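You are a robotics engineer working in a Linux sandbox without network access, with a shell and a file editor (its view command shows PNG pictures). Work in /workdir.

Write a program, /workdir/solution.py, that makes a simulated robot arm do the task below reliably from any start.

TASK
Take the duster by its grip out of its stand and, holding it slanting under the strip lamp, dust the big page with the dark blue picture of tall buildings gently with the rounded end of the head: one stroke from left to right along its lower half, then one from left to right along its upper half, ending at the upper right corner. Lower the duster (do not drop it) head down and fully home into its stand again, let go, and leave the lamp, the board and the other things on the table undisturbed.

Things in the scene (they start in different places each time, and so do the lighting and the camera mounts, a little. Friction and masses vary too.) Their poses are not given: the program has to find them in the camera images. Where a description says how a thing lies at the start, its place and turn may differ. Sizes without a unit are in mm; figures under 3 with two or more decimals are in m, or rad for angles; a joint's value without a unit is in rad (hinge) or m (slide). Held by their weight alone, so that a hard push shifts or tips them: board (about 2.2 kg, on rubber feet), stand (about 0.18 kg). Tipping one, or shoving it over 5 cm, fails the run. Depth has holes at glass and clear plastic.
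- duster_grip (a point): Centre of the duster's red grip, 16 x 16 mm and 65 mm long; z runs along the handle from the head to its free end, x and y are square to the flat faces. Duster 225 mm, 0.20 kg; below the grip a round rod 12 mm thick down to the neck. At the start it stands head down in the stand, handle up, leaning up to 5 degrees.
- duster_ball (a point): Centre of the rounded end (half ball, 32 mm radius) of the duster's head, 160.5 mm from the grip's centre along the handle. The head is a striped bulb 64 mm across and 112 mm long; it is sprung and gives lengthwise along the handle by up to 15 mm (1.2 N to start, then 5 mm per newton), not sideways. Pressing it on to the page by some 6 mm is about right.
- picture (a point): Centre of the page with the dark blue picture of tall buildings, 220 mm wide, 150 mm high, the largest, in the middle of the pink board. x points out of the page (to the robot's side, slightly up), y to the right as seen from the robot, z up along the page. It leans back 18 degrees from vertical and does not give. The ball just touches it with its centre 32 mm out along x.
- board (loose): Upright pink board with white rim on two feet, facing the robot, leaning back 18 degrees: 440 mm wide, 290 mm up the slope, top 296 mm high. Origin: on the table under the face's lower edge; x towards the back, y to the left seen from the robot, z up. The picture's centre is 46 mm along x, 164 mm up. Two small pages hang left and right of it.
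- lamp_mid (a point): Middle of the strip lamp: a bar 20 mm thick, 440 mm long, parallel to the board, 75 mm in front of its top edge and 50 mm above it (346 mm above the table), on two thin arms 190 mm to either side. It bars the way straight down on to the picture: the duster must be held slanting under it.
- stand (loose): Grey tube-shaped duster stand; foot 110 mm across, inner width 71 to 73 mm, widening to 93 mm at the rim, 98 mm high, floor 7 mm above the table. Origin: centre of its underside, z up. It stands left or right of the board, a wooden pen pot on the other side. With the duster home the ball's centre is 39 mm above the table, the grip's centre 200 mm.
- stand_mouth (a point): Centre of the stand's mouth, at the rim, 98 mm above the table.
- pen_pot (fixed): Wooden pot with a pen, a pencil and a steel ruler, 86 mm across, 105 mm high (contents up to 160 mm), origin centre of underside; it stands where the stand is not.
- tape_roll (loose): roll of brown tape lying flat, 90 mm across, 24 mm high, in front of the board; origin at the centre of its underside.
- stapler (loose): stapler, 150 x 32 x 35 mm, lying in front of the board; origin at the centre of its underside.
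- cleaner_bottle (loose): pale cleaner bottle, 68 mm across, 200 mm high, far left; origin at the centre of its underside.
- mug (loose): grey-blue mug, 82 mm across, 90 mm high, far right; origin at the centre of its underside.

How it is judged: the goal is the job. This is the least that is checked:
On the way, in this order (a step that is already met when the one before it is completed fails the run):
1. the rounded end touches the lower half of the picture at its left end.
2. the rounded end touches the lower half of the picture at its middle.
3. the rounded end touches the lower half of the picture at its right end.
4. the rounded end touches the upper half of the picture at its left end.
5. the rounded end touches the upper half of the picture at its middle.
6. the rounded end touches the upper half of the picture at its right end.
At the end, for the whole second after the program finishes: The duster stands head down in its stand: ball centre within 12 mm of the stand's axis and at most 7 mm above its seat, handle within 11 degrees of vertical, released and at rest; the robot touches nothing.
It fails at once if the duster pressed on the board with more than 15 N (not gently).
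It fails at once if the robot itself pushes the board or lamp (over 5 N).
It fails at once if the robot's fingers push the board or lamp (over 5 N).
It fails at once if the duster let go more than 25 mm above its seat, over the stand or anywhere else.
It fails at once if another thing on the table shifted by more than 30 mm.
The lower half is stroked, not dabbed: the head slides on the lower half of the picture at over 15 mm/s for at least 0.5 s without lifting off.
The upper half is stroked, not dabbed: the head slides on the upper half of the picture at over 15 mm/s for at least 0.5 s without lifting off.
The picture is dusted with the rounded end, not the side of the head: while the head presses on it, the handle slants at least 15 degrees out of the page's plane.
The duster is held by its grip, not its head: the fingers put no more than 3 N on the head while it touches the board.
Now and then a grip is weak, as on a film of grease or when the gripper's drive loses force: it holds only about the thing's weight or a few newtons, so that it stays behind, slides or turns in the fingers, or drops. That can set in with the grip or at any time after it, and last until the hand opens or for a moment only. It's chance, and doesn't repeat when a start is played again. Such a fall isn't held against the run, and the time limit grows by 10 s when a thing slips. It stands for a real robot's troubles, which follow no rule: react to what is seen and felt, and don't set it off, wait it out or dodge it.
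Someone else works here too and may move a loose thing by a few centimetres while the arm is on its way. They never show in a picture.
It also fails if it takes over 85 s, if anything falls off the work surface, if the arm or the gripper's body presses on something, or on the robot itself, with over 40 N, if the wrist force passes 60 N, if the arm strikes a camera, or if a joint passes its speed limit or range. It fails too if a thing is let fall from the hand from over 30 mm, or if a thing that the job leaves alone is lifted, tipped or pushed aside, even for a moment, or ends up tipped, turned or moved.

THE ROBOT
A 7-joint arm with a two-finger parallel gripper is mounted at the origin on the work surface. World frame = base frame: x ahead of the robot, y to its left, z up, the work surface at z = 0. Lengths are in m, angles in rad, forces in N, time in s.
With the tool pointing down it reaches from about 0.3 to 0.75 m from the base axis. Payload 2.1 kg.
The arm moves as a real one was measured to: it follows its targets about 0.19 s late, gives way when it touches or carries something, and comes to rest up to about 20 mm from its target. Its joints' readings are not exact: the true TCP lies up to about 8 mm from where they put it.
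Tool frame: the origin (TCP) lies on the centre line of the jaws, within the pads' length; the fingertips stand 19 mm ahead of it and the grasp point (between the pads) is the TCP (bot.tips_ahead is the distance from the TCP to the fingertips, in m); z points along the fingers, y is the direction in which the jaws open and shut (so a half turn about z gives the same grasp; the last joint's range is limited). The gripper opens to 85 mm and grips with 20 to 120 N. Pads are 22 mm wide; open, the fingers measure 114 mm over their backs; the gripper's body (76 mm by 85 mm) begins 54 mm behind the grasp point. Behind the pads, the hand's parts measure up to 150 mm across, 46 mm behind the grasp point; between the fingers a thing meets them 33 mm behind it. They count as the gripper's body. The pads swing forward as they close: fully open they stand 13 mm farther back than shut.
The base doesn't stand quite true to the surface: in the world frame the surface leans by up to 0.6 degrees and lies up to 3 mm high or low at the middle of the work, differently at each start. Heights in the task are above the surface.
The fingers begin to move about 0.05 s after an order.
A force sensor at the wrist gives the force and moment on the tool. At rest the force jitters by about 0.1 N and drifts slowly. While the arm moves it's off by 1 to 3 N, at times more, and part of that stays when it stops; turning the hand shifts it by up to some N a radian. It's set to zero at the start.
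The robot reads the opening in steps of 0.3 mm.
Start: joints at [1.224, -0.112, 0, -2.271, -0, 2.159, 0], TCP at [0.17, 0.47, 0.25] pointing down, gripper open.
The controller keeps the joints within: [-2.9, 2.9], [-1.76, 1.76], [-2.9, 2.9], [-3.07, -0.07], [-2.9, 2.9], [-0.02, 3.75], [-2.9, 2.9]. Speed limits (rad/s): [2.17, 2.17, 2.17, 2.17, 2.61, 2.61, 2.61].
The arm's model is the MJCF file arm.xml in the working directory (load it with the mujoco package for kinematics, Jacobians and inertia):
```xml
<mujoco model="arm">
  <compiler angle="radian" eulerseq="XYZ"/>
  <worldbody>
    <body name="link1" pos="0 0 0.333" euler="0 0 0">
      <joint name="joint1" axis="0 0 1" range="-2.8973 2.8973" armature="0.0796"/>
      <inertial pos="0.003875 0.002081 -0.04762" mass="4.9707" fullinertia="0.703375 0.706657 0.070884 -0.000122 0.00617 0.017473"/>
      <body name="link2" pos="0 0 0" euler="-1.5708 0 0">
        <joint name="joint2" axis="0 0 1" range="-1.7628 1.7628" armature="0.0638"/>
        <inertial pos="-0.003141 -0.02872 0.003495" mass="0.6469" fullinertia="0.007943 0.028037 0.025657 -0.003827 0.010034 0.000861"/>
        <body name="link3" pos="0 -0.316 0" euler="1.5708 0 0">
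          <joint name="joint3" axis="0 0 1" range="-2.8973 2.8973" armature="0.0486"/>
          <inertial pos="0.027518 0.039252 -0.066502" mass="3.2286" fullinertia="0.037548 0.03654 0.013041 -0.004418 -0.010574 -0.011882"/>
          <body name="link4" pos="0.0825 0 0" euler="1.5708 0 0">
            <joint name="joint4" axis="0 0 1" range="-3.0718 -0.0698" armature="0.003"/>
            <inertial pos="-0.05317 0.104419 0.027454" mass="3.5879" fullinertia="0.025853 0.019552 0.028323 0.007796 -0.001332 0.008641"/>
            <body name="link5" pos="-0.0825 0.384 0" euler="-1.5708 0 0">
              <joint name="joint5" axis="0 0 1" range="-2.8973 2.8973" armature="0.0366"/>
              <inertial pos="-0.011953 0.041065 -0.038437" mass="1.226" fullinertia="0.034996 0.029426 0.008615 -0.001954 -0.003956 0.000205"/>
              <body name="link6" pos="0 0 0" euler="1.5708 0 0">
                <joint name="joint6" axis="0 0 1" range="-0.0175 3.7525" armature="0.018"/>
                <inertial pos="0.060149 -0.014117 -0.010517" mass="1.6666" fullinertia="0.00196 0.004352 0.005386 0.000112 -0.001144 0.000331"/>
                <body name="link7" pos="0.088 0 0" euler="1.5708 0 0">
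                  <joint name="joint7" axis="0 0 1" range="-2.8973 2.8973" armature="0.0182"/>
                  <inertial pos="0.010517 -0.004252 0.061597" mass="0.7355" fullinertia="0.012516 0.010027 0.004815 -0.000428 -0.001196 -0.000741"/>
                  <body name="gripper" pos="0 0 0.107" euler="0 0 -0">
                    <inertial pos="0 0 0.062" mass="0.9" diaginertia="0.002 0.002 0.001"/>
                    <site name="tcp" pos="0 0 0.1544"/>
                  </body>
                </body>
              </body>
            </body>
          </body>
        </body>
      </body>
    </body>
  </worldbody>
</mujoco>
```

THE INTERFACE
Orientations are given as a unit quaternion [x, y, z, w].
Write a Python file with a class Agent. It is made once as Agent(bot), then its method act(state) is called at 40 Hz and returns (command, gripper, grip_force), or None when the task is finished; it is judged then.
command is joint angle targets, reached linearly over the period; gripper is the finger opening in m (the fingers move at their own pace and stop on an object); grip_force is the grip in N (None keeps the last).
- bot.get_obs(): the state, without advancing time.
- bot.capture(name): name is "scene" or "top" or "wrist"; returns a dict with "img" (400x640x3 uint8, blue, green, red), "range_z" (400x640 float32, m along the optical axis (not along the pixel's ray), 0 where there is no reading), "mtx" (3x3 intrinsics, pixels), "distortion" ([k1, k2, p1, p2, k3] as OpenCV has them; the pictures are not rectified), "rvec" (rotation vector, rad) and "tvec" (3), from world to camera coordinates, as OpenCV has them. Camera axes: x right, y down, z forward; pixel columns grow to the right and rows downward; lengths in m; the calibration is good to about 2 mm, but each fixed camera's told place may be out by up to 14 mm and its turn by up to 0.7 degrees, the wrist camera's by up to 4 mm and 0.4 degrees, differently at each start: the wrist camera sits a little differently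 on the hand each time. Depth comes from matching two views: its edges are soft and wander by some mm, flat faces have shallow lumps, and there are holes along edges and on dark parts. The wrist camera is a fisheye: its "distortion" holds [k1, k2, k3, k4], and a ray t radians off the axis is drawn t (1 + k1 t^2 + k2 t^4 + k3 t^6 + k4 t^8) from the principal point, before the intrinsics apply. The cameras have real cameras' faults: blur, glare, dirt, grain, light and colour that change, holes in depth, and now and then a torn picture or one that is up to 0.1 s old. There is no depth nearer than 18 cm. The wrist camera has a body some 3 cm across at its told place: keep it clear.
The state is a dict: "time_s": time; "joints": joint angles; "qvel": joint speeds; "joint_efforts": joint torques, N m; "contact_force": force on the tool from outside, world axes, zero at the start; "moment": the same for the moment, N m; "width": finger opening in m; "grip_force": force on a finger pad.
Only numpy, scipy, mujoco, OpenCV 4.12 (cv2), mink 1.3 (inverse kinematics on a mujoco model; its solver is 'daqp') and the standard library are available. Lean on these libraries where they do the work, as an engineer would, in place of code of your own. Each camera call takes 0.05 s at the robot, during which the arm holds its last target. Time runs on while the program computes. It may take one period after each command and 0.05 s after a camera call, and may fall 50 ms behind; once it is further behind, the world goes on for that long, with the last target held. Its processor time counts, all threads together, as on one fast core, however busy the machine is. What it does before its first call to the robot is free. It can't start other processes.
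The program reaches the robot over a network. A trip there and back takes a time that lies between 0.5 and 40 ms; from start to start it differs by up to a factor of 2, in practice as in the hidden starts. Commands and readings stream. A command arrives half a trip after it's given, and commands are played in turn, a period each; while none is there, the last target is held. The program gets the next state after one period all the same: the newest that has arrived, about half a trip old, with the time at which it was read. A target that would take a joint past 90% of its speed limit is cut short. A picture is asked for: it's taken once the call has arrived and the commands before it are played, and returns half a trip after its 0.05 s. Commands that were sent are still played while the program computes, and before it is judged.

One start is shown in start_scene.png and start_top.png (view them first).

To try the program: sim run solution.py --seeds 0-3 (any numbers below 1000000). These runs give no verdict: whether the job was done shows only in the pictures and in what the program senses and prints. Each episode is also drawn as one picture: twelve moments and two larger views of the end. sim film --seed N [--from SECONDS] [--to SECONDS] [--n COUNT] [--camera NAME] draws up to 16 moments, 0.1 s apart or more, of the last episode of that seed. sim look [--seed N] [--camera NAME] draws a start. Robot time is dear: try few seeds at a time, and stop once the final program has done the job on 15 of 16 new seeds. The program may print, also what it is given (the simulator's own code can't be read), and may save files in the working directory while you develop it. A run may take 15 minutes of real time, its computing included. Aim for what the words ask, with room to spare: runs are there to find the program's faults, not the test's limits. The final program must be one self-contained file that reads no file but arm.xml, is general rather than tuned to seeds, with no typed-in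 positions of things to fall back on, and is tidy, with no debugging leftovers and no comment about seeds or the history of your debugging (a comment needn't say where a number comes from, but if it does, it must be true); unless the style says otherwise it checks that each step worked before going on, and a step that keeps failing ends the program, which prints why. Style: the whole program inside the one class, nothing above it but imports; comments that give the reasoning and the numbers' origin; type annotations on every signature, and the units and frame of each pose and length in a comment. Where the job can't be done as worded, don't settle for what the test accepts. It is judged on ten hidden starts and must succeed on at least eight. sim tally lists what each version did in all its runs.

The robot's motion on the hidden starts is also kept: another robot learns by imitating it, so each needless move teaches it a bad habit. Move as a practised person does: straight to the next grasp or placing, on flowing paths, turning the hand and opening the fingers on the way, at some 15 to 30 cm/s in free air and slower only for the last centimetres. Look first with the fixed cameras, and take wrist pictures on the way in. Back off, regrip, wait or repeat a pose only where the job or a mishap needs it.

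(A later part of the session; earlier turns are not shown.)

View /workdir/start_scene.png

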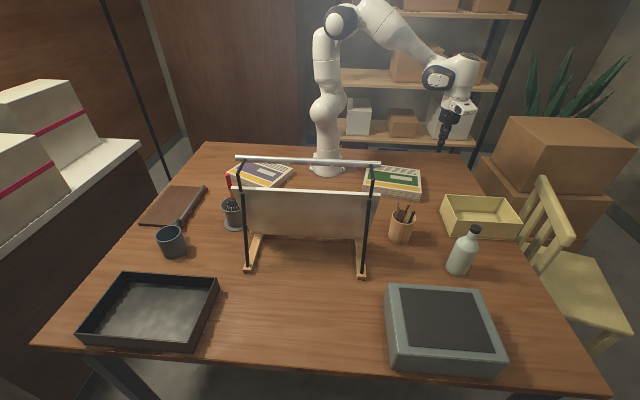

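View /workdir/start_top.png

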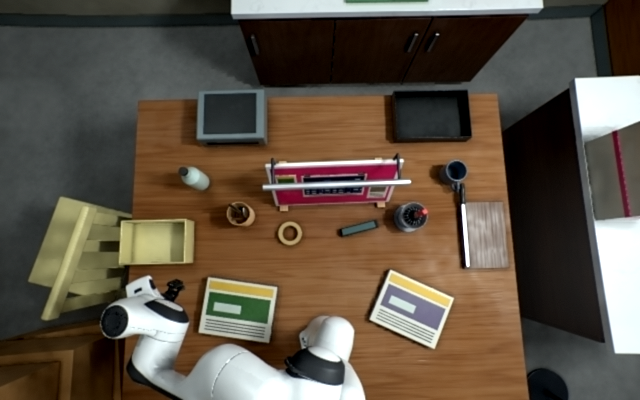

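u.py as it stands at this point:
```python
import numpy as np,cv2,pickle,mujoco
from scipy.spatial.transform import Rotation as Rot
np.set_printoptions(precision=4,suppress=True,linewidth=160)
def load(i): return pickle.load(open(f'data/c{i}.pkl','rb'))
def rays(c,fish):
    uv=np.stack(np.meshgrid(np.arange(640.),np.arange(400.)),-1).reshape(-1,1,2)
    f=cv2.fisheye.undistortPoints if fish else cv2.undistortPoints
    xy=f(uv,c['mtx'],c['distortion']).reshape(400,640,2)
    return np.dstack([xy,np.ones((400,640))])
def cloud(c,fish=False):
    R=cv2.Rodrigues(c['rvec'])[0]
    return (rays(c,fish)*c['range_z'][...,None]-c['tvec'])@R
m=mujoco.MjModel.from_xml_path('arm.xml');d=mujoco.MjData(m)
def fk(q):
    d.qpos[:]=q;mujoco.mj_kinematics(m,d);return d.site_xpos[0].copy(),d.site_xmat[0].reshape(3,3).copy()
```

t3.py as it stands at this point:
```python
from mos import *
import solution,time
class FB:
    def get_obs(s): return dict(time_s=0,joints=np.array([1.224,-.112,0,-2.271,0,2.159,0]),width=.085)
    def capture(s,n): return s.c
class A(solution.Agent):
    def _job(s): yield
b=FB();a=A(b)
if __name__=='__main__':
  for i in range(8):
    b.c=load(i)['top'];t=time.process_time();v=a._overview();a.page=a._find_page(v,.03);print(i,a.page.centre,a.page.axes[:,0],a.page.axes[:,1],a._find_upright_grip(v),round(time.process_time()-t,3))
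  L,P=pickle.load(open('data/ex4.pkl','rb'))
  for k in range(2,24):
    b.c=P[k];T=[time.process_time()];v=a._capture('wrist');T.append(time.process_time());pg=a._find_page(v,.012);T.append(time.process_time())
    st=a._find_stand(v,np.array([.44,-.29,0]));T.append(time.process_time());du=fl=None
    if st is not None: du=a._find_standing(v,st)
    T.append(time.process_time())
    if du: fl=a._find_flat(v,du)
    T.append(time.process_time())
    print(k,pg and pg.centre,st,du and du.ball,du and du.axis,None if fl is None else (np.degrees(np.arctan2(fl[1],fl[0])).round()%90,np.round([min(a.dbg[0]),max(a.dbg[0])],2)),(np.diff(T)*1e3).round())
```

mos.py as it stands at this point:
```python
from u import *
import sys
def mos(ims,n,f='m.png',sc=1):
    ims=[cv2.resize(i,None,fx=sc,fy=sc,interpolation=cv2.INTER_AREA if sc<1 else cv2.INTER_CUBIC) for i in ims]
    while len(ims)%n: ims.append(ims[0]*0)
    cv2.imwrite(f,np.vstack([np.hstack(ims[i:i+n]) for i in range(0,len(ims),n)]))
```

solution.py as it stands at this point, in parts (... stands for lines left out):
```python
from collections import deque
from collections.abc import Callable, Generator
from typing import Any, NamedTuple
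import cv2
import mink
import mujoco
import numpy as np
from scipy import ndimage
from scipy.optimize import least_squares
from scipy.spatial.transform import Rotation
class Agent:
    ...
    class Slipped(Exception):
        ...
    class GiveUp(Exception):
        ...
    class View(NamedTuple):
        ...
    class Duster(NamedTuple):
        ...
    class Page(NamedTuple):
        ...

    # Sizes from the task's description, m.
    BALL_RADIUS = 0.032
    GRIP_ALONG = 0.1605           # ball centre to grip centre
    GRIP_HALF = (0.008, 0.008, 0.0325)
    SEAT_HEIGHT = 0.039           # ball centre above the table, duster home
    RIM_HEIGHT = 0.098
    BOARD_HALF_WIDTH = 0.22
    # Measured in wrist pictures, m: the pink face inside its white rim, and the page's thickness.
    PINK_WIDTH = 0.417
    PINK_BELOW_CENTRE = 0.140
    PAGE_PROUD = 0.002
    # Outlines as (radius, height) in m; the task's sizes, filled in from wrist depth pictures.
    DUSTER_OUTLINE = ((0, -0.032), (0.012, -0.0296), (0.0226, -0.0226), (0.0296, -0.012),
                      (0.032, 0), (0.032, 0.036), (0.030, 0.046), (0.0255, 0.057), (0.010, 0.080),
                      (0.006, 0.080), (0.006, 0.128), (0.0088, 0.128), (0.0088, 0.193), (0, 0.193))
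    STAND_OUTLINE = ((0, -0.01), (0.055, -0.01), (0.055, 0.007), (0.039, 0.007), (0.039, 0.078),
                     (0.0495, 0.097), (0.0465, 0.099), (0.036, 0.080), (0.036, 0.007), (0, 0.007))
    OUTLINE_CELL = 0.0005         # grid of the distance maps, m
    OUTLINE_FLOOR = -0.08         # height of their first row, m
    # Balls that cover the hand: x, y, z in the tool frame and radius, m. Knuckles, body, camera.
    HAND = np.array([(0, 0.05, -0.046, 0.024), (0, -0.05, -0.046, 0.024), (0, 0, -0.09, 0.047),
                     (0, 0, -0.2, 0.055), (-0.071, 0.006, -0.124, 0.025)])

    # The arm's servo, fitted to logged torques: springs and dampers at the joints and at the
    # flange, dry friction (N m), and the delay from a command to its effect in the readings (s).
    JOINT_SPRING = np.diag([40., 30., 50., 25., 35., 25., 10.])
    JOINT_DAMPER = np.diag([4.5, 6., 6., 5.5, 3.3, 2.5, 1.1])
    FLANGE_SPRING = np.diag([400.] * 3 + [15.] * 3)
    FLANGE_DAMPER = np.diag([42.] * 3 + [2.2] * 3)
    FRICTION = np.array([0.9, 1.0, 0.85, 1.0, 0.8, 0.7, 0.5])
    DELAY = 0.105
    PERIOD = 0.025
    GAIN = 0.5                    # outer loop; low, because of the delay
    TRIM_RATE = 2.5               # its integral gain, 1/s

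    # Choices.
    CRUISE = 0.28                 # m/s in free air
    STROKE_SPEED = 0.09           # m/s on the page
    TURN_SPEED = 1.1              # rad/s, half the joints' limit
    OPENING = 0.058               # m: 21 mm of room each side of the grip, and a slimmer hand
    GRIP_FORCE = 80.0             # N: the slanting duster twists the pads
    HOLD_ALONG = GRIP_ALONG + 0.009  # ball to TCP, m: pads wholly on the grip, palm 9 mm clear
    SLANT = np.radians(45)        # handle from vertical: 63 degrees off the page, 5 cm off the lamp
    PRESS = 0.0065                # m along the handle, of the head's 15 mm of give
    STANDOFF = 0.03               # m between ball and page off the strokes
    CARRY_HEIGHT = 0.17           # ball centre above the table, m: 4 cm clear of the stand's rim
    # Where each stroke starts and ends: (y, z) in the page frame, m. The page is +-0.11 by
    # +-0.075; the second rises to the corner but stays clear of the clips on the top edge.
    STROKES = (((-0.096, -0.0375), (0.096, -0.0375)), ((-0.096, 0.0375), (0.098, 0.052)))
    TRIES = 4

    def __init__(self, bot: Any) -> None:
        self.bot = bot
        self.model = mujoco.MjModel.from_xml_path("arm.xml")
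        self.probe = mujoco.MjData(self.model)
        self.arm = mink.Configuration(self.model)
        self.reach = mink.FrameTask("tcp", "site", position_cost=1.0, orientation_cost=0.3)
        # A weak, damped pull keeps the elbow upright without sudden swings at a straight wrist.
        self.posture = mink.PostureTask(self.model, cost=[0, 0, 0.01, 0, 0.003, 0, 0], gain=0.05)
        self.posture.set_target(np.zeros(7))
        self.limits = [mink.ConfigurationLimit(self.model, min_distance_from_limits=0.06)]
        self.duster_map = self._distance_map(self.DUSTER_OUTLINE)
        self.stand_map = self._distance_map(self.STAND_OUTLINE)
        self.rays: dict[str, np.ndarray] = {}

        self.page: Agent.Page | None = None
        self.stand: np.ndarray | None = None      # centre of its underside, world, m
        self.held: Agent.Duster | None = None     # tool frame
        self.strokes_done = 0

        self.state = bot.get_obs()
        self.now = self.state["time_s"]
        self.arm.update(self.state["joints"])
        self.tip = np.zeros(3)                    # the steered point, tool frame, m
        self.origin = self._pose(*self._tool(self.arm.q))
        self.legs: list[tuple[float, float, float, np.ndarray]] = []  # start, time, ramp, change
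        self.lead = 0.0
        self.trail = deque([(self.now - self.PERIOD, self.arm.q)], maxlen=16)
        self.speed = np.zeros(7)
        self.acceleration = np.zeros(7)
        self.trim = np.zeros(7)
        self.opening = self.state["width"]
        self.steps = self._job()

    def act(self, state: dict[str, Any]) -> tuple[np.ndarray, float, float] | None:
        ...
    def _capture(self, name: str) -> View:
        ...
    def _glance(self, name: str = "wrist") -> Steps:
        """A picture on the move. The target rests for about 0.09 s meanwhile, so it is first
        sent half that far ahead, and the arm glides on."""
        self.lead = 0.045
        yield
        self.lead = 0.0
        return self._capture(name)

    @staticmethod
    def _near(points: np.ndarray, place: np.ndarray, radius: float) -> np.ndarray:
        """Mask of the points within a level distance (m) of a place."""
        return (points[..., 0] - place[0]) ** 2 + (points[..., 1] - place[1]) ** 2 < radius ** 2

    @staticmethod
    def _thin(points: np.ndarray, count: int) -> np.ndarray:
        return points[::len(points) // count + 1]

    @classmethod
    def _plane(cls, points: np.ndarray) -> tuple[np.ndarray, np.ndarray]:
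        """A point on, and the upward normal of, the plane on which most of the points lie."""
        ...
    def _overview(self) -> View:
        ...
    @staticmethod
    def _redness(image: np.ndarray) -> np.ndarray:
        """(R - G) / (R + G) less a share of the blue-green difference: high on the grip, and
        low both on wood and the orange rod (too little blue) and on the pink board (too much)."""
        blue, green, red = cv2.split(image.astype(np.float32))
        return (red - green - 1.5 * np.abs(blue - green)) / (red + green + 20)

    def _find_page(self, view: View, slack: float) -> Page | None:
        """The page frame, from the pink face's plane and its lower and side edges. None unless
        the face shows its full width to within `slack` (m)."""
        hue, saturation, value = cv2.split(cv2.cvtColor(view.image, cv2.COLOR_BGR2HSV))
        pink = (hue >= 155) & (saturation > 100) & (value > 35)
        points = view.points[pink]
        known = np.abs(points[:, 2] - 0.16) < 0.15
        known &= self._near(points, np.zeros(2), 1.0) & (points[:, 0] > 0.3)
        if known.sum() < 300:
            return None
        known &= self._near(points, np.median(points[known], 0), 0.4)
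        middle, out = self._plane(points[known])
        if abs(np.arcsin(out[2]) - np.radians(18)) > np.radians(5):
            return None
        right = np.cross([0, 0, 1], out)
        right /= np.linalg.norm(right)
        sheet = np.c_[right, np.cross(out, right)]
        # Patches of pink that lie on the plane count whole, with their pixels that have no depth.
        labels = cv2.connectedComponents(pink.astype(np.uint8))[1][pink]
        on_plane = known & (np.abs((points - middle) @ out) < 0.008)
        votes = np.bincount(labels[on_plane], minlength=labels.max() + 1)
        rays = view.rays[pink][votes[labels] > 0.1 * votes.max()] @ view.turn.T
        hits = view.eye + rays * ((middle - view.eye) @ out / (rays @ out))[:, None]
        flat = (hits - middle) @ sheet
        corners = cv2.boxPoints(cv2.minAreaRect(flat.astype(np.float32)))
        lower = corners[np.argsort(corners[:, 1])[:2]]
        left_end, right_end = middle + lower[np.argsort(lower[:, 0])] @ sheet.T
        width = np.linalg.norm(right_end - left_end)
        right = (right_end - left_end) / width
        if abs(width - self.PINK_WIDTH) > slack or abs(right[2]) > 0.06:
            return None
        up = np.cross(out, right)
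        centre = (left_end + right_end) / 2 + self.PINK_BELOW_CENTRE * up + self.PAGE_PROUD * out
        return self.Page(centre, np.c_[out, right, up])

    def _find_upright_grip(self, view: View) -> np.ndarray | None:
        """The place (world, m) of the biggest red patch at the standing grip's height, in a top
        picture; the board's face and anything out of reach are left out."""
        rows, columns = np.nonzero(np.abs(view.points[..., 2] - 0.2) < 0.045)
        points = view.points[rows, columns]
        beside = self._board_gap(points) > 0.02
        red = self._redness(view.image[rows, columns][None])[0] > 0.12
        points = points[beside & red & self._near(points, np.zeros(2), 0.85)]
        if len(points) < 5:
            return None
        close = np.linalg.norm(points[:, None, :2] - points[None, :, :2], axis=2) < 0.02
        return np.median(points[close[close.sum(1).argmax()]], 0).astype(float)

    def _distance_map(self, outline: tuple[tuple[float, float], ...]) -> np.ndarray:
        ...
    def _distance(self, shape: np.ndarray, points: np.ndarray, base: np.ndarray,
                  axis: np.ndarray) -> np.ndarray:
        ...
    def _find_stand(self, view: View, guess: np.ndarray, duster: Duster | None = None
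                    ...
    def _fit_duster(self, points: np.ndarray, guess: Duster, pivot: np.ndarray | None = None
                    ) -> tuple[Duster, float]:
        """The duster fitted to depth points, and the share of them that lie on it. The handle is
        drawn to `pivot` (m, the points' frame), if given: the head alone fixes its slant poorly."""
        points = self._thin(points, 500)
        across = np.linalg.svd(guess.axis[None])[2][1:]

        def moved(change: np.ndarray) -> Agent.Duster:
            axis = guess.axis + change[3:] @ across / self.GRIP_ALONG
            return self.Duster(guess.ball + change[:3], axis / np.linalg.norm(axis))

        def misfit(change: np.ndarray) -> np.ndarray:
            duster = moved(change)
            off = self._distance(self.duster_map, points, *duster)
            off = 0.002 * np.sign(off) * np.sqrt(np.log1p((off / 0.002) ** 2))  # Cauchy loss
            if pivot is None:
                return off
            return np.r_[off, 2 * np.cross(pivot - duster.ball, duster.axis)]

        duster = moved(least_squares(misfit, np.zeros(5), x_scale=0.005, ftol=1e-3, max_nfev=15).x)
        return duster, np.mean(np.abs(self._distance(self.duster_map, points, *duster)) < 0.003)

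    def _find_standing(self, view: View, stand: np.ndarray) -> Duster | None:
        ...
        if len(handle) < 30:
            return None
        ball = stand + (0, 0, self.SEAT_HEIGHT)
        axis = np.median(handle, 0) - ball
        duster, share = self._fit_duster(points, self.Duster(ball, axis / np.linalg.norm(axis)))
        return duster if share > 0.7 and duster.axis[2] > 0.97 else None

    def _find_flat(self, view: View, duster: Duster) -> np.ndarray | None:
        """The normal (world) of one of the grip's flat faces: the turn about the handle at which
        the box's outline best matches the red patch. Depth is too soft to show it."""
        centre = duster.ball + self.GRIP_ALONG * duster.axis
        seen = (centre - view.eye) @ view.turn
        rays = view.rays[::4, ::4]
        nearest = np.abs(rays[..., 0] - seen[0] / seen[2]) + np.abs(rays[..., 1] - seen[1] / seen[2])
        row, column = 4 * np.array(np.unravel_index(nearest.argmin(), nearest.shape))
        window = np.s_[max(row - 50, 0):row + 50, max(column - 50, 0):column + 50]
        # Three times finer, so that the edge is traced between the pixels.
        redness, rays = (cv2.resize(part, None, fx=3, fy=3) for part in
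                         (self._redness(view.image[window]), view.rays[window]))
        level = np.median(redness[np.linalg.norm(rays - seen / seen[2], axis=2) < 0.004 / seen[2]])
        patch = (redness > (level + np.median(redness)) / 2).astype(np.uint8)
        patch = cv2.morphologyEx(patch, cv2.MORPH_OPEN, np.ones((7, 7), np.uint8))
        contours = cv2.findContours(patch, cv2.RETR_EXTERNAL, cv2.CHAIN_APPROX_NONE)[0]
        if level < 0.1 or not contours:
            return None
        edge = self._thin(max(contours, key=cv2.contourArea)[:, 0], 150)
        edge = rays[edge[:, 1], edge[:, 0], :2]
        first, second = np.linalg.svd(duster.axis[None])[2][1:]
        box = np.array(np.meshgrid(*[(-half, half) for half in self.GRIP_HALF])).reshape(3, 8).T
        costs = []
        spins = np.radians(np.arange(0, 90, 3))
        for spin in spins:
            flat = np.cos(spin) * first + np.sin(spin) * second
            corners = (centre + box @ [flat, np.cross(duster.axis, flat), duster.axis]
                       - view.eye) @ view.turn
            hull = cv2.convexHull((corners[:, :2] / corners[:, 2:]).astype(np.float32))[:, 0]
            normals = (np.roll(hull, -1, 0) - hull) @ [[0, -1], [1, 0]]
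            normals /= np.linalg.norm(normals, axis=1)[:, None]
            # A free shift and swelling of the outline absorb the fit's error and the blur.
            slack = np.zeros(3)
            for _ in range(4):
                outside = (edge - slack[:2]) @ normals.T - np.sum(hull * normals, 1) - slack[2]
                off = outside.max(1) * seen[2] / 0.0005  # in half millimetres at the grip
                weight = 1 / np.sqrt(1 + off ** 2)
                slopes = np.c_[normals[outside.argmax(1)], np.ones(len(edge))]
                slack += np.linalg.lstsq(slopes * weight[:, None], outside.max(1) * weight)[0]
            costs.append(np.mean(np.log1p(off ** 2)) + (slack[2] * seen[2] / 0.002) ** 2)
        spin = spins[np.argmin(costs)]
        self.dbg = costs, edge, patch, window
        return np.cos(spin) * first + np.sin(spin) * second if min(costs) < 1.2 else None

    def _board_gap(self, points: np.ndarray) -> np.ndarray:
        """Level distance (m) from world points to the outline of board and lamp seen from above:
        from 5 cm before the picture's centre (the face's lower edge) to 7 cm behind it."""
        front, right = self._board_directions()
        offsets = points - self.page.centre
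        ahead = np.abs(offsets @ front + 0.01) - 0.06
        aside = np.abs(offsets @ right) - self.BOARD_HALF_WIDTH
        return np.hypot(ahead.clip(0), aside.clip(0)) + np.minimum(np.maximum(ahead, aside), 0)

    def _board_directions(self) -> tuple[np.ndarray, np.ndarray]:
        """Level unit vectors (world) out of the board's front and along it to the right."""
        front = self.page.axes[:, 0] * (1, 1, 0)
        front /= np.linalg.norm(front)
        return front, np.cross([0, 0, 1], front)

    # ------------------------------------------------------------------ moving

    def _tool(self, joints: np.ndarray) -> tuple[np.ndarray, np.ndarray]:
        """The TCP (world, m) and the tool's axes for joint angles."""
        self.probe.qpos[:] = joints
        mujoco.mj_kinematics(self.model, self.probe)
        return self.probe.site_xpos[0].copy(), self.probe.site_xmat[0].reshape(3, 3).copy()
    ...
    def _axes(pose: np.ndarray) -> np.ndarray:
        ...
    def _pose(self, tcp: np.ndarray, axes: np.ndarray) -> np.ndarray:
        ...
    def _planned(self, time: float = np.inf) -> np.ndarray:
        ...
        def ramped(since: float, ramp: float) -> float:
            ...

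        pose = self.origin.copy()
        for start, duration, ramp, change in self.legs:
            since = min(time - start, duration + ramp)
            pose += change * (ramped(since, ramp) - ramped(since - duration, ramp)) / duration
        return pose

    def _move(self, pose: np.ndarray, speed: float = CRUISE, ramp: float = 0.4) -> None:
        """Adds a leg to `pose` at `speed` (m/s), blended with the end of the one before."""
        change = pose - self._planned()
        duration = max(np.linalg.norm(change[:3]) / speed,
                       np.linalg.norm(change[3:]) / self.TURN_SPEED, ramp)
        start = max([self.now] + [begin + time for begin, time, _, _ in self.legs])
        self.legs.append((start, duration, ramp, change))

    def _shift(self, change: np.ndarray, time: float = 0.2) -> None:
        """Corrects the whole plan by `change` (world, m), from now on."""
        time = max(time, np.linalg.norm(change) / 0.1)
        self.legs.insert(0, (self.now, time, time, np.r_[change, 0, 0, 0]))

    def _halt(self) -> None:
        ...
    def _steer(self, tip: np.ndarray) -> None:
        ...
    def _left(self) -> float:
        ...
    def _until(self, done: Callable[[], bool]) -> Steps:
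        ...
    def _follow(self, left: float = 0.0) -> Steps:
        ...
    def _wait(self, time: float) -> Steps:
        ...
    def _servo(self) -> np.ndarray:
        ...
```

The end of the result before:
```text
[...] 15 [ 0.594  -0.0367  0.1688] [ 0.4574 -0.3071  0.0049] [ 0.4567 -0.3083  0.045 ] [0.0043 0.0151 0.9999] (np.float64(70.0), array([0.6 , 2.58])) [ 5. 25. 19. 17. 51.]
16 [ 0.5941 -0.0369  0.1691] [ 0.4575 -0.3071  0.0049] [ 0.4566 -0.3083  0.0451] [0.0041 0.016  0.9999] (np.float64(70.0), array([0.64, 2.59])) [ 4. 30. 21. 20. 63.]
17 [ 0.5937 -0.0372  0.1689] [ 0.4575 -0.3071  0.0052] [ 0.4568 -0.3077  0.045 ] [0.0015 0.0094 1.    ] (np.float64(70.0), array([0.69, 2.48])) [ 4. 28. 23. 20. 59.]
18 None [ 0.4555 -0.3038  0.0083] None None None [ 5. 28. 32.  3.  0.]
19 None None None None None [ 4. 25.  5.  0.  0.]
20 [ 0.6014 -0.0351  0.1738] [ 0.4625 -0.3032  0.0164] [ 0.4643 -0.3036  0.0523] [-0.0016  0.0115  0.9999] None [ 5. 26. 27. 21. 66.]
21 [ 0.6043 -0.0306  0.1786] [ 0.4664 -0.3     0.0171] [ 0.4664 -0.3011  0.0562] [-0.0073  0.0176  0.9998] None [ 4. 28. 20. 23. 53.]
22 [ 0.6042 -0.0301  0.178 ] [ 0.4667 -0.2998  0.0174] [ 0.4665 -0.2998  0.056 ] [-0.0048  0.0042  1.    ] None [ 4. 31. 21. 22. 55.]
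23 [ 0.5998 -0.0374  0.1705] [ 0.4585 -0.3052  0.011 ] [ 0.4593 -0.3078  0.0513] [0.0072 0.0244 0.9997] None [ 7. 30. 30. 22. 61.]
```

```bash
cd /workdir; cat > t4.py <<'E'
from u import *
from scipy.optimize import least_squares
for z in (.138,.21):
  for x in (.42,.45,.48,.52,.58,.68):
    o=[]
    for s in (20,25,30,35,40,45):
        a=np.radians(s);ax=np.array([np.sin(a),0,-np.cos(a)])
        def f(v):
            p,R=fk([0,v[0],0,v[1],0,v[2],0]);return np.r_[p+R[:,2]*.17-[x,0,z],R[:,2]-ax]
        r=least_squares(f,[-.3,-2.4,2.6]).x;o.append('%.2f/%.2f'%(r[1],r[2]))
    print(z,x,o)
E
python t4.py; python - <<'E'
import sys;sys.path.insert(0,'/workdir')
import os;os.chdir('/workdir')
from t3 import *
L,P=pickle.load(open('data/ex4.pkl','rb'));ims=[]
for k in (7,10,11,13,17,23):
    b.c=P[k];v=a._capture('wrist');st=a._find_stand(v,np.array([.44,-.29,0]));du=a._find_standing(v,st);a._find_flat(v,du)
    co,e,pa,w=a.dbg;im=cv2.resize(v.image[w],None,fx=3,fy=3);im[cv2.Canny(pa*255,50,100)>0]=(0,255,0);ims.append(cv2.resize(im,(300,300)));print(np.round(co,1))
mos(ims,3,sc=1.5)
E
```

View /workdir/m.png

```text
0.138 0.42 ['-2.89/2.34', '-3.00/2.41', '-3.12/2.47', '-3.24/2.50', '-3.37/2.47', '-3.68/1.49']
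0.138 0.45 ['-2.82/2.40', '-2.93/2.49', '-3.05/2.58', '-3.17/2.66', '-3.29/2.73', '-3.42/2.76']
0.138 0.48 ['-2.74/2.45', '-2.86/2.56', '-2.98/2.67', '-3.10/2.78', '-3.21/2.90', '-3.32/3.03']
0.138 0.52 ['-2.64/2.49', '-2.76/2.61', '-2.88/2.74', '-2.99/2.88', '-3.10/3.03', '-3.20/3.21']
0.138 0.58 ['-2.46/2.51', '-2.59/2.65', '-2.71/2.80', '-2.82/2.96', '-2.93/3.13', '-3.02/3.33']
0.138 0.68 ['-2.14/2.49', '-2.28/2.64', '-2.41/2.81', '-2.52/2.98', '-2.63/3.16', '-2.72/3.35']
0.21 0.42 ['-2.72/2.14', '-2.83/2.21', '-2.94/2.27', '-3.06/2.31', '-3.17/2.33', '-3.29/2.30']
0.21 0.45 ['-2.66/2.20', '-2.77/2.28', '-2.89/2.36', '-3.01/2.43', '-3.12/2.49', '-3.24/2.53']
0.21 0.48 ['-2.59/2.24', '-2.71/2.34', '-2.83/2.43', '-2.95/2.53', '-3.07/2.62', '-3.18/2.71']
0.21 0.52 ['-2.50/2.28', '-2.62/2.40', '-2.74/2.51', '-2.86/2.63', '-2.98/2.75', '-3.09/2.88']
0.21 0.58 ['-2.33/2.32', '-2.47/2.45', '-2.59/2.58', '-2.71/2.72', '-2.83/2.87', '-2.94/3.03']
0.21 0.68 ['-2.02/2.31', '-2.17/2.46', '-2.30/2.62', '-2.43/2.78', '-2.55/2.94', '-2.66/3.12']
[1.9 2.  2.2 2.2 2.3 2.4 2.4 2.4 2.4 2.4 2.3 2.2 2.1 2.  1.9 1.8 1.7 1.6 1.6 1.7 1.8 1.9 1.9 1.7 1.6 1.5 1.5 1.6 1.7 1.8]
[3.  2.9 2.6 2.4 2.1 1.8 1.5 1.4 1.2 1.2 1.2 1.3 1.3 1.4 1.6 1.8 2.  2.2 2.4 2.6 2.7 2.9 2.9 3.  3.  3.  3.  3.1 3.1 3.1]
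[1.7 1.9 2.1 2.2 2.3 2.3 2.4 2.4 2.5 2.5 2.5 2.4 2.4 2.3 2.2 2.1 2.  1.8 1.6 1.4 1.2 1.  0.8 0.7 0.8 1.  1.  1.1 1.3 1.5]
[1.7 1.9 2.  2.1 2.2 2.3 2.4 2.4 2.5 2.5 2.5 2.5 2.5 2.4 2.3 2.2 2.  1.8 1.6 1.4 1.1 0.9 0.7 0.6 0.7 0.8 0.9 1.  1.2 1.5]
[1.7 1.9 2.  2.1 2.2 2.3 2.3 2.4 2.4 2.5 2.5 2.5 2.4 2.4 2.3 2.2 2.  1.9 1.7 1.4 1.2 1.  0.8 0.7 0.7 0.9 1.  1.  1.2 1.4]
[2.4 2.4 2.4 2.4 2.3 2.2 2.1 2.  1.8 1.6 1.5 1.4 1.3 1.3 1.4 1.5 1.7 1.7 1.5 1.4 1.3 1.3 1.4 1.4 1.5 1.7 1.9 2.  2.2 2.3]
```

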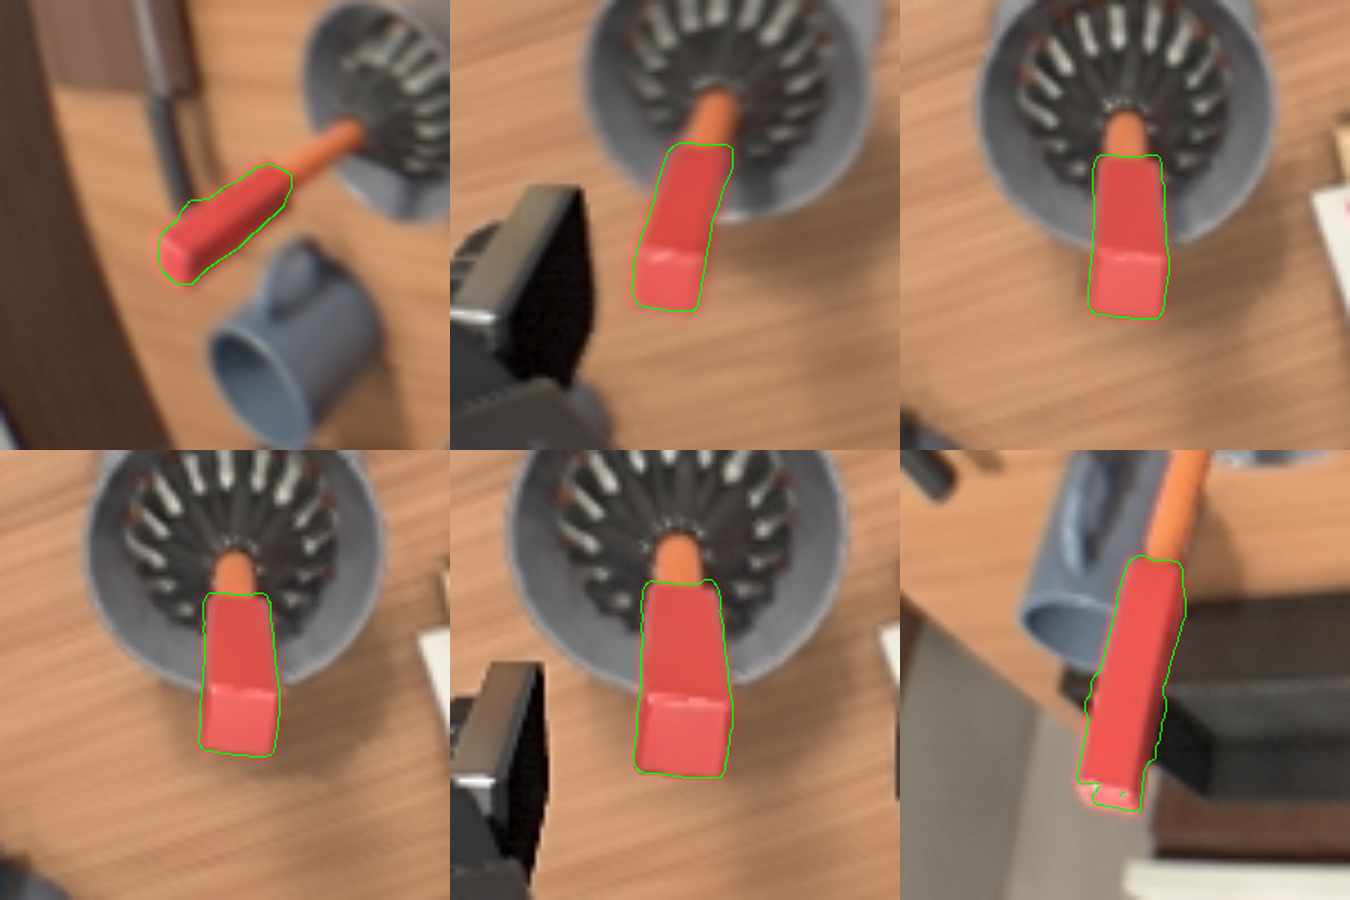

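```bash
cd /workdir; cat > job.txt <<'E'
    # ------------------------------------------------------------------ the job

    def _job(self) -> Steps:
        """Take, dust, put back. After a slip the duster is first brought home, from the fingers
        or from the table, and gripped afresh; the stroke that was cut short is done again."""
        self._survey()
        for _ in range(2 * self.TRIES):
            try:
                if self.held is None and self.lying is None:
                    yield from self._take()
                    yield from self._dust()
                elif self.held is None:
                    yield from self._pick_off_table()
                yield from self._put_back()
                if self.strokes_done == len(self.STROKES):
                    return
            except self.Slipped:
                print(f"The duster slipped at {self.now:.1f} s.")
                yield from self._take_stock()
        raise self.GiveUp("the duster keeps slipping")

    def _survey(self) -> None:
        """Finds board and stand from above, and reads where the camera sits on the resting hand."""
        tcp, axes = self._tool(self.state["joints"])
        view = self._capture("wrist")
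        self.mount = axes.T @ (view.eye - tcp), axes.T @ view.turn
        for _ in range(2 * self.TRIES):
            view = self._overview()
            self.page = self._find_page(view, slack=0.03)
            grip = None if self.page is None else self._find_upright_grip(view)
            if grip is not None:
                self.stand = grip * (1, 1, 0)
                return
        raise self.GiveUp("the top camera does not show the board and the duster")

    def _take(self) -> Steps:
        """Grips the standing duster from above, fingers along the handle, and lifts it out."""
        gate_along = self.GRIP_ALONG + 0.072  # ball to TCP, m: fingertips 2 cm above the handle
        duster = self.Duster(self.stand + self.SEAT_HEIGHT * self.UP, self.UP)
        flat, flat_misfit = None, np.inf

        def grasp(along: float) -> np.ndarray:
            """The pose, with the TCP `along` (m) from the ball, that squares the jaws to the grip."""
            first = self._square_to(duster.axis)[0] if flat is None else flat
            first = np.cross(duster.axis, first)
            turns = np.radians(np.arange(0, 360, 15 if flat is None else 90))
            choices = []
            for jaws in Rotation.from_rotvec(turns[:, None] * duster.axis).apply(first):
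                jaws /= np.linalg.norm(jaws)
                axes = np.c_[np.cross(duster.axis, jaws), jaws, -duster.axis]
                choices.append(self._pose(duster.ball + along * duster.axis, axes))
            return self._roomiest(choices)

        def sight(view: Agent.View) -> np.ndarray | None:
            nonlocal duster, flat, flat_misfit
            grip = self._find_upright_grip(view)
            stand = self._find_stand(view, self.stand if grip is None else grip)
            seen = None if stand is None else self._find_standing(view, stand)
            if seen is None:
                return None
            self.stand, duster = stand, seen
            if flat is None:
                self.page = self._find_page(view) or self.page
            flat_misfit *= 1.3  # a later picture is nearer and steadier
            flat, flat_misfit = min((flat, flat_misfit), self._find_flat(view, duster),
                                    key=lambda found: found[1])
            return grasp(gate_along)

        self.opening = self.OPENING
        gate = grasp(gate_along)
        if np.linalg.norm(gate[:3] - self._planned()[:3]) > 0.05:
            self._travel(self._raised(gate, 0.08))
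            self._move(gate, 0.11)
            yield from self._follow(0.9)
        if not (yield from self._home_in(sight)):
            raise self.GiveUp("the wrist camera does not show the duster in its stand")
        self._move(grasp(self.HOLD_ALONG), 0.11)
        yield from self._close(self.Duster(np.array([0, 0, self.HOLD_ALONG]), -self.UP))

        self._move(self._raised(self._planned(), self.CARRY_HEIGHT - self.SEAT_HEIGHT), 0.2)
        yield from self._follow(0.65)
        self._check_held((yield from self._glance()))

    def _close(self, expected: Duster) -> Steps:
        """Shuts the fingers as the hand arrives. `expected` is the duster in the tool frame."""
        yield from self._follow(0.05)
        self.opening = 0.0
        end = self.now + 1.5
        yield from self._until(lambda: self.now > end or (
            self.state["width"] < 0.025 and self.state["grip_force"] > 0.6 * self.GRIP_FORCE))
        self.held = self.gripped = expected
        self._steer(expected.ball)
        if not 0.012 < self.state["width"] < 0.025:
            raise self.Slipped

    def _dust(self) -> Steps:
        misses = 0
        while self.strokes_done < len(self.STROKES):
            if (yield from self._stroke(*self.STROKES[self.strokes_done])):
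                self.strokes_done += 1
            elif (misses := misses + 1) == self.TRIES:
                raise self.GiveUp("the head does not stay on the picture")

    def _stroke(self, start: tuple[float, float], end: tuple[float, float], slant: float) -> Steps:
        """One stroke between two (y, z) spots of the page (m), the hand `slant` (rad) from
        vertical. True if the head was seen pressed in all along. It lands and lifts along the
        handle, the only way it gives."""
        def over(spot: tuple[float, float], back: float) -> np.ndarray:
            """The pose with the ball `back` (m) along the handle from touching the spot."""
            ball = self.page.centre + self.page.axes @ (self.BALL_RADIUS, *spot)
            axes = self._axes(np.r_[ball, 0, -slant, 0])
            return np.r_[ball + axes @ (back * self.held.axis + self.tip - self.held.ball),
                         0, -slant, 0]

        def sight(view: Agent.View) -> np.ndarray | None:
            self._check_held(view)
            page = self._find_page(view)
            self.page = page or self.page
            return page and over(start, self.STANDOFF)

        self._travel(over(start, self.STANDOFF))
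        while self._left() > 1.5:
            yield from self._follow(max(self._left() - 0.7, 1.1))
            self._look_again(sight, (yield from self._glance()))
        yield from self._follow(0.75)
        if not (yield from self._home_in(sight, agree=0.008)):
            raise self.GiveUp("the wrist camera does not show the board")

        self._move(over(start, -self.PRESS), 0.08)
        self._move(over(end, -self.PRESS), self.STROKE_SPEED)
        sliding = self.legs[-1][1]
        self._move(over(end, self.STANDOFF), 0.12)
        lifting = self._left() - (self.legs[-1][0] - self.now)
        unloaded = self.state["contact_force"]
        pressed = []
        for share in (0.85, 0.5, 0.15):
            yield from self._press(lifting + share * sliding - 0.2, unloaded)
            view = yield from self._glance()
            squeeze = self._check_held(view, touching=True)
            if squeeze is not None:
                pressed.append(squeeze)
                # Half the error: one picture shows the head's give to about a millimetre.
                self._shift(np.r_[(squeeze - self.PRESS) / 2 * self._axes(self._planned())
                                  @ self.held.axis, 0, 0, 0])
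        yield from self._press(self.RAMP + 0.1, unloaded)
        return len(pressed) > 1 and min(pressed) > 0.001

    def _press(self, left: float, unloaded: np.ndarray) -> Steps:
        """Follows the plan until `left` seconds remain, easing off while the page pushes back with
        over 8 N, which the spring alone cannot cause. `unloaded` is the force (N) before touching."""
        out = self.page.axes[:, 0]
        while self._left() > left:
            if (self.state["contact_force"] - unloaded) @ out > 8.0:
                self._shift(np.r_[0.001 * out, 0, 0, 0], 0.05)
            yield from self._wait(0.01)

    def _put_back(self) -> Steps:
        """Lowers the duster upright into the stand, lets go and checks that it is home."""
        gate_height = self.RIM_HEIGHT + self.BALL_RADIUS + 0.008  # of the ball, m

        def upright(height: float) -> np.ndarray:
            """The pose with the duster upright and its ball `height` (m) over the stand's base."""
            ball = self.stand + height * self.UP
            choices = []
            for roll in rolls:
                axes = self._axes(np.r_[ball, 0, 0, roll])
                axes = Rotation.align_vectors(self.UP, axes @ self.held.axis)[0].as_matrix() @ axes
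                choices.append(self._pose(ball - axes @ self.held.ball, axes))
            return self._roomiest(choices)

        def sight(view: Agent.View) -> np.ndarray | None:
            self._check_held(view)
            stand = self._find_stand(view, self.stand, self._in_world(view, self.held))
            if stand is None:
                return None
            self.stand = stand
            return upright(gate_height)

        rolls = np.radians(np.arange(-135, 136, 15))
        rolls = [upright(gate_height)[5]]
        for _ in range(self.TRIES):
            self._travel(upright(self.CARRY_HEIGHT + 0.01))
            self._move(upright(gate_height), 0.1)
            yield from self._follow(1.1)
            if not (yield from self._home_in(sight, agree=0.004)):
                raise self.GiveUp("the wrist camera does not show the stand")
            if (yield from self._lower(upright(self.SEAT_HEIGHT - 0.002))):
                break
            self._move(upright(self.CARRY_HEIGHT), 0.15)
        else:
            raise self.GiveUp("the duster does not go into its stand")
        yield from self._let_go()

    def _lower(self, seated: np.ndarray) -> Steps:
        """Lowers the ball to the pose `seated`; False if it meets something well above that."""
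        self._move(self._raised(seated, 0.012), 0.13)
        self._move(seated, 0.04)
        hanging = self.state["contact_force"][2]

        def short() -> float:
            tcp, axes = self._tool(self.state["joints"])
            return (tcp + axes @ self.tip - seated[:3])[2]

        def blocked() -> bool:
            # More than the head's spring bears (4.2 N) and the sensor errs by when moving slowly.
            return self.state["contact_force"][2] - hanging > 5.5

        yield from self._until(lambda: self._left() == 0 or blocked())
        if blocked():
            self._halt()
        end = self.now + 0.5
        yield from self._until(lambda: short() < 0.002 or self.now > end)
        return short() < 0.02

    def _let_go(self) -> Steps:
        """Opens, backs off along the fingers and looks whether the duster stands home."""
        self.held = self.lying = None
        self.opening = self.OPENING
        end = self.now + 1.0
        yield from self._until(lambda: self.state["width"] > 0.035 or self.now > end)
        self._steer(np.zeros(3))
        pose = self._planned()
        self._move(pose - np.r_[0.08 * self._axes(pose)[:, 2], 0, 0, 0], 0.18, ramp=0.3)
        yield from self._follow(0.05)
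        for _ in range(self.TRIES):
            view = yield from self._glance()
            stand = self._find_stand(view, self.stand)
            duster = None if stand is None else self._find_standing(view, stand)
            if duster is not None:
                off = duster.ball - stand - self.SEAT_HEIGHT * self.UP
                if np.linalg.norm(off[:2]) < 0.01 and off[2] < 0.006:
                    self.stand = stand
                    return
        raise self.Slipped

    def _take_stock(self) -> Steps:
        self._halt()
        self.held = None
        for _ in range(3):
            yield from self._wait(0.4)
            yield from self._glance()
        yield from self._glance("top")
        raise self.GiveUp("slip")

    def _home_in(self, sight: Callable[[View], np.ndarray | None], agree: float = 0.005) -> Steps:
        """Steers the end of the plan to the pose that `sight` reads from wrist pictures, until two
        in a row agree to `agree` (m): one alone may be torn or stale, or the thing be moved."""
        seen = False
        for _ in range(3 * self.TRIES):
            change = self._look_again(sight, (yield from self._glance()))
            if change is not None and seen and change < agree:
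                return True
            seen = seen or change is not None
            yield from self._wait(0.15)
        return False

    def _look_again(self, sight: Callable[[View], np.ndarray | None], view: View) -> float | None:
        """Shifts the plan's end to what one picture says; returns by how much (m), if it said."""
        pose = sight(view)
        if pose is None:
            return None
        change = pose - self._planned()
        self._shift(change)
        return np.linalg.norm(change[:3])

    def _check_held(self, view: View, touching: bool = False) -> float | None:
        """Measures the duster in the hand; raises Slipped if it has moved there or cannot be seen
        twice running. While `touching` the page, returns how far the head is pressed in (m)."""
        points = self._in_tool(view)
        points = points[self._distance(self.duster_map, points, *self.held) < 0.014]
        # Only the head's shoulder and the rod: the rounded end may be next to page or stand.
        points = points[(points - self.held.ball) @ self.held.axis > 0.025]
        seen, share = self._fit_duster(points, self.held, np.zeros(3)) if len(points) > 150 else (0, 0)
        self.unseen = self.unseen + 1 if share < 0.6 else 0
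        if self.unseen:
            if self.unseen > 1:
                raise self.Slipped
            return None
        squeeze = (seen.ball - self.held.ball) @ self.held.axis if touching else 0.0
        self.held = self.Duster(seen.ball - squeeze * seen.axis, seen.axis)
        if np.linalg.norm(self.held.ball - self.gripped.ball) > 0.014:
            raise self.Slipped
        return squeeze

    # ------------------------------------------------------------------ keeping clear

    def _room(self, poses: np.ndarray) -> np.ndarray:
        """For each pose, the gap (m) from hand and duster to the board and the lamp."""
        balls = self.HAND
        if self.held is not None:
            head = [(*self.held.ball + along * self.held.axis, self.BALL_RADIUS) for along in (0, 0.04)]
            balls = np.vstack([balls, head])
        centres = np.array([pose[:3] + (balls[:, :3] - self.tip) @ self._axes(pose).T
                            for pose in poses]) - self.page.centre
        front = self.page.axes[:, 0] * (1, 1, 0) / np.linalg.norm(self.page.axes[:2, 0])
        level = np.c_[front, np.cross(self.UP, front), self.UP]
        gaps = [np.linalg.norm((np.abs(centres @ axes - middle) - half).clip(0), axis=2)
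                for axes, (middle, half) in ((self.page.axes, self.BOARD_BOX), (level, self.LAMP_BOX))]
        return (np.minimum(*gaps) - balls[:, 3]).min(1)

    def _roomiest(self, poses: list[np.ndarray]) -> np.ndarray:
        """Of poses at the stand, the least rolled one that passes board and lamp at 3.5 cm, all the
        way up and down; 1 cm less room counts as much as 1 rad of roll."""
        def cost(pose: np.ndarray) -> float:
            sweep = [self._raised(pose, rise) for rise in (-0.06, 0, 0.06)]
            return (abs(pose[5]) + 100 * max(0.035 - self._room(sweep).min(), 0)
                    + 100 * (abs(pose[5]) > 2.6))  # the last joint's range
        return min(poses, key=cost) if len(poses) > 1 else poses[0]

    def _travel(self, goal: np.ndarray) -> None:
        """Plans the way to a pose: straight if that keeps 4 cm from board and lamp (or as much as
        its ends do), else by the smallest swing out in front of the board that does."""
        start = self._planned()
        need = min(0.04, self._room([start, goal]).min() - 0.003)
        front = np.r_[self.page.axes[:2, 0], 0, 0, 0, 0]
        best, best_room = start, -np.inf
        for swing in np.arange(0, 0.2, 0.025):
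            for share in (0.5, 0.25, 0.75, 0.1, 0.9) if swing else (0.5,):
                via = start + share * (goal - start) + swing * front
                room = self._room(np.r_[np.linspace(start, via, 8), np.linspace(via, goal, 8)]).min()
                if room > best_room:
                    best, best_room = (via if swing else None), room
            if best_room >= need:
                break
        if best is not None:
            self._move(best)
        self._move(goal)
E
python - <<'E'
s=open('/workdir/solution.py').read()
def rep(a,b):
    global s
    assert s.count(a)==1,(a,s.count(a));s=s.replace(a,b)
rep("    #JOB\n",open('/workdir/job.txt').read())
rep("    BOARD_HALF_WIDTH = 0.22\n","""    # Boxes as (middle, half sizes) from the picture's centre: the board in the page frame; the lamp
    # with its arms along level axes (to the front, to the right, up).
    BOARD_BOX = ((-0.015, 0, -0.006), (0.015, 0.22, 0.145))
    LAMP_BOX = ((-0.02, 0, 0.182), (0.062, 0.22, 0.01))
""")
rep("""Knuckles, body, camera.
    HAND = np.array([(0, 0.05, -0.046, 0.024), (0, -0.05, -0.046, 0.024), (0, 0, -0.09, 0.047),
                     (0, 0, -0.2, 0.055), (-0.071, 0.006, -0.124, 0.025)])""","""Fingers,
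    # knuckles, body, flange and camera.
    HAND = np.array([(0, 0.025, 0, 0.02), (0, -0.025, 0, 0.02), (0, 0.05, -0.046, 0.024),
                     (0, -0.05, -0.046, 0.024), (0, 0, -0.08, 0.047), (0, 0, -0.13, 0.047),
                     (0, 0, -0.2, 0.055), (-0.071, 0.006, -0.124, 0.025)])
    UP = np.array([0., 0., 1.])""")
rep("    SLANT = np.radians(45)        # handle from vertical: 63 degrees off the page, 5 cm off the lamp\n","")
rep("STANDOFF = 0.03               # m between ball and page off the strokes","STANDOFF = 0.035              # m along the handle between ball and page, off the strokes")
rep("GRIP_FORCE = 80.0 ","GRIP_FORCE = 100.0")
rep("    STROKE_SPEED","    RAMP = 0.35                   # s to speed up or slow down\n    STROKE_SPEED")
rep("ramp: float = 0.4","ramp: float = RAMP")
rep("""    STROKES = (((-0.096, -0.0375), (0.096, -0.0375)), ((-0.096, 0.0375), (0.098, 0.052)))""",
"""    # Then the handle's slant from vertical, rad: 43 and 50 degrees off the page. More would fold
    # the elbow to its limit at a near board; less would leave under 3 cm to the lamp.
    STROKES = (((-0.096, -0.0375), (0.096, -0.0375), np.radians(25)),
               ((-0.096, 0.0375), (0.098, 0.052), np.radians(32)))""")
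rep("""        self.strokes_done = 0
""","""        self.gripped: Agent.Duster | None = None  # tool frame, as it was when the grip began
        self.lying: Agent.Duster | None = None    # world, after a drop
        self.mount = np.zeros(3), np.eye(3)       # the wrist camera's place (m) and axes, tool frame
        self.unseen = 0                           # pictures in a row without the held duster
        self.strokes_done = 0
""")
rep("view: View, slack: float)","view: View, slack: float = 0.012)")
rep("""    @staticmethod
    def _near(""","""    def _hand_of(self, view: View) -> tuple[np.ndarray, np.ndarray]:
        \"\"\"The TCP (world, m) and the tool's axes at the moment of a wrist picture.\"\"\"
        axes = view.turn @ self.mount[1].T
        return view.eye - axes @ self.mount[0], axes

    def _in_tool(self, view: View) -> np.ndarray:
        \"\"\"The depth points of a wrist picture within the duster's reach: tool frame, m.\"\"\"
        tcp, axes = self._hand_of(view)
        points = view.points[:, 200:440].reshape(-1, 3) - tcp.astype(np.float32)
        return points[np.einsum("ij,ij->i", points, points) < 0.25 ** 2] @ axes

    def _in_world(self, view: View, duster: Duster) -> Duster:
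        \"\"\"A duster in the tool frame, in the world at the moment of a wrist picture.\"\"\"
        tcp, axes = self._hand_of(view)
        return self.Duster(tcp + axes @ duster.ball, axes @ duster.axis)

    @staticmethod
    def _square_to(axis: np.ndarray) -> np.ndarray:
        \"\"\"Two unit vectors square to `axis` and to each other.\"\"\"
        return np.linalg.svd(axis[None])[2][1:]

    @staticmethod
    def _near(""")
rep("across = np.linalg.svd(guess.axis[None])[2][1:]","across = self._square_to(guess.axis)")
rep("first, second = np.linalg.svd(duster.axis[None])[2][1:]","first, second = self._square_to(duster.axis)")
rep("beside = self._board_gap(points) > 0.02","beside = np.abs((points - self.page.centre) @ self.page.axes[:, 1]) > 0.235")
rep("""        points = points[beside & red & self._near(points, np.zeros(2), 0.85)]
""","""        points = self._thin(points[beside & red & self._near(points, np.zeros(2), 0.85)], 300)
""")
rep("""standing grip's height, in a top
        picture; the board's face and anything out of reach are left out.""","""standing grip's height,
        beside the board and within reach.""")
a=s.index("    def _board_gap");b=s.index("    # ------------------------------------------------------------------ moving")
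s=s[:a]+s[b:]
rep("duster: Duster) -> np.ndarray | None:\n        \"\"\"The normal (world) of one of the grip's flat faces: the turn","duster: Duster) -> tuple[np.ndarray | None, float]:\n        \"\"\"The normal (world) of a flat face of the grip, and its misfit: the turn")
rep("(level + np.median(redness)) / 2","level / 2")
rep("""        if level < 0.1 or not contours:
            return None""","""        if not level > 0.1 or not contours:
            return None, np.inf""")
rep("np.arange(0, 90, 3)","np.arange(0, 90, 5)")
rep("        self.dbg = costs, edge, patch, window\n","")
rep("second if min(costs) < 1.2 else None","second, min(costs)")
rep("""by `change` (world, m), from now on.\"\"\"
        time = max(time, np.linalg.norm(change) / 0.1)
        self.legs.insert(0, (self.now, time, time, np.r_[change, 0, 0, 0]))""","""by a change of pose, from now on.\"\"\"
        duration = max(time, np.linalg.norm(change[:3]) / 0.12,
                       np.linalg.norm(change[3:]) / self.TURN_SPEED)
        self.legs.insert(0, (self.now, duration, time, change))

    @staticmethod
    def _raised(pose: np.ndarray, rise: float) -> np.ndarray:
        \"\"\"The pose `rise` (m) higher.\"\"\"
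        return pose + (0, 0, rise, 0, 0, 0)""")
open('/workdir/solution.py','w').write(s)
E
cat > devtail.py <<'E'

import pickle, time, os
Base=Agent
class Agent(Base):
    def __init__(s,bot):
        s.L=[];s.P=[];s.ev=[]
        class B:
            def get_obs(_): return bot.get_obs()
            def capture(_,n):
                c=bot.capture(n);s.P.append((s.now,n,c));return c
        super().__init__(B())
    def say(s,*a):
        with np.printoptions(precision=4,suppress=True,linewidth=200): s.ev.append('%.2f '%s.now+' '.join(str(x) for x in a))
    def act(s,st):
        try: r=super().act(st)
        except Exception:
            import traceback;print(traceback.format_exc());r=None
        if r is not None and 'INJECT' in globals(): r=INJECT(s,st,r)
        s.L.append((st,r,s._planned(s.now-s.DELAY),s.tip.copy()))
        if r is None:
            f='data/run_%d.pkl'%(time.time()*1000%1e9)
            pickle.dump((s.L,s.P,s.ev),open(f,'wb'));print(f,'t=%.1f'%s.now,'strokes',s.strokes_done)
        return r
def _w(n):
    f=getattr(Base,n)
    def g(s,*a,**k):
        try: r=f(s,*a,**k)
        except Base.Slipped: s.say(n,'SLIP',s.held and s.held.ball,s.unseen);raise
        if n=='_find_page': s.say(n,r and r.centre,r and r.axes[:,0])
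        elif n=='_check_held': s.say(n,r and round(r,4),s.held.ball,s.held.axis)
        elif n=='_move': s.say(n,a[0],'room %.3f'%s._room([a[0]])[0])
        elif hasattr(r,'send'): s.say('==',n)
        else: s.say(n,r)
        return r
    setattr(Agent,n,g)
for n in '_find_page _find_stand _find_standing _find_flat _check_held _look_again _move _take _close _stroke _put_back _lower _let_go _take_stock _pick_off_table _find_lying _find_dangling'.split():
    if hasattr(Base,n): _w(n)
E
cat > run.sh <<'E'
#!/bin/bash
# usage: run.sh seeds [inject file]
cat solution.py devtail.py $2 > dev.py
sim run dev.py --seeds $1 | tee last.txt
python - <<'P'
import re,os
seed=None
for l in open('last.txt'):
    m=re.match(r'seed (\d+):',l)
    if m: seed=m[1]
    m=re.search(r'data/run_\d+.pkl',l)
    if m: os.rename(m[0],f'data/r{seed}.pkl')
P
E
chmod +x run.sh
cat > show.py <<'E'
from mos import *
import sys
L,P,ev=pickle.load(open(f'data/r{sys.argv[1]}.pkl','rb'))
o=sys.argv[2] if len(sys.argv)>2 else 'e'
t0,t1=(float(sys.argv[3]),float(sys.argv[4])) if len(sys.argv)>3 else (0,999)
if 'e' in o: print('\n'.join(e for e in ev if t0<=float(e.split()[0])<=t1))
if 'l' in o:
  for st,r,pl,tip in L[::int(sys.argv[5]) if len(sys.argv)>5 else 6]:
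    if not t0<=st['time_s']<=t1: continue
    p,R=fk(st['joints']);p=p+R@tip
    print('%.2f'%st['time_s'],p.round(3),((p-pl[:3])*1e3).round(1),'F',st['contact_force'].round(1),'M',st['moment'].round(2),'w %.4f g %.0f'%(st['width'],st['grip_force']),'q4 %.2f v %.2f'%(st['joints'][3],abs(st['qvel']).max()))
if 'p' in o:
    ims=[]
    for t,n,c in P:
        if t0<=t<=t1: im=c['img'].copy();cv2.putText(im,'%.2f'%t,(5,30),0,1,(0,255,0),2);ims.append(im)
    mos(ims,4 if len(ims)>9 else 3,sc=.7 if len(ims)>9 else .95)
E
./run.sh 4-4; python show.py 4 elp
```

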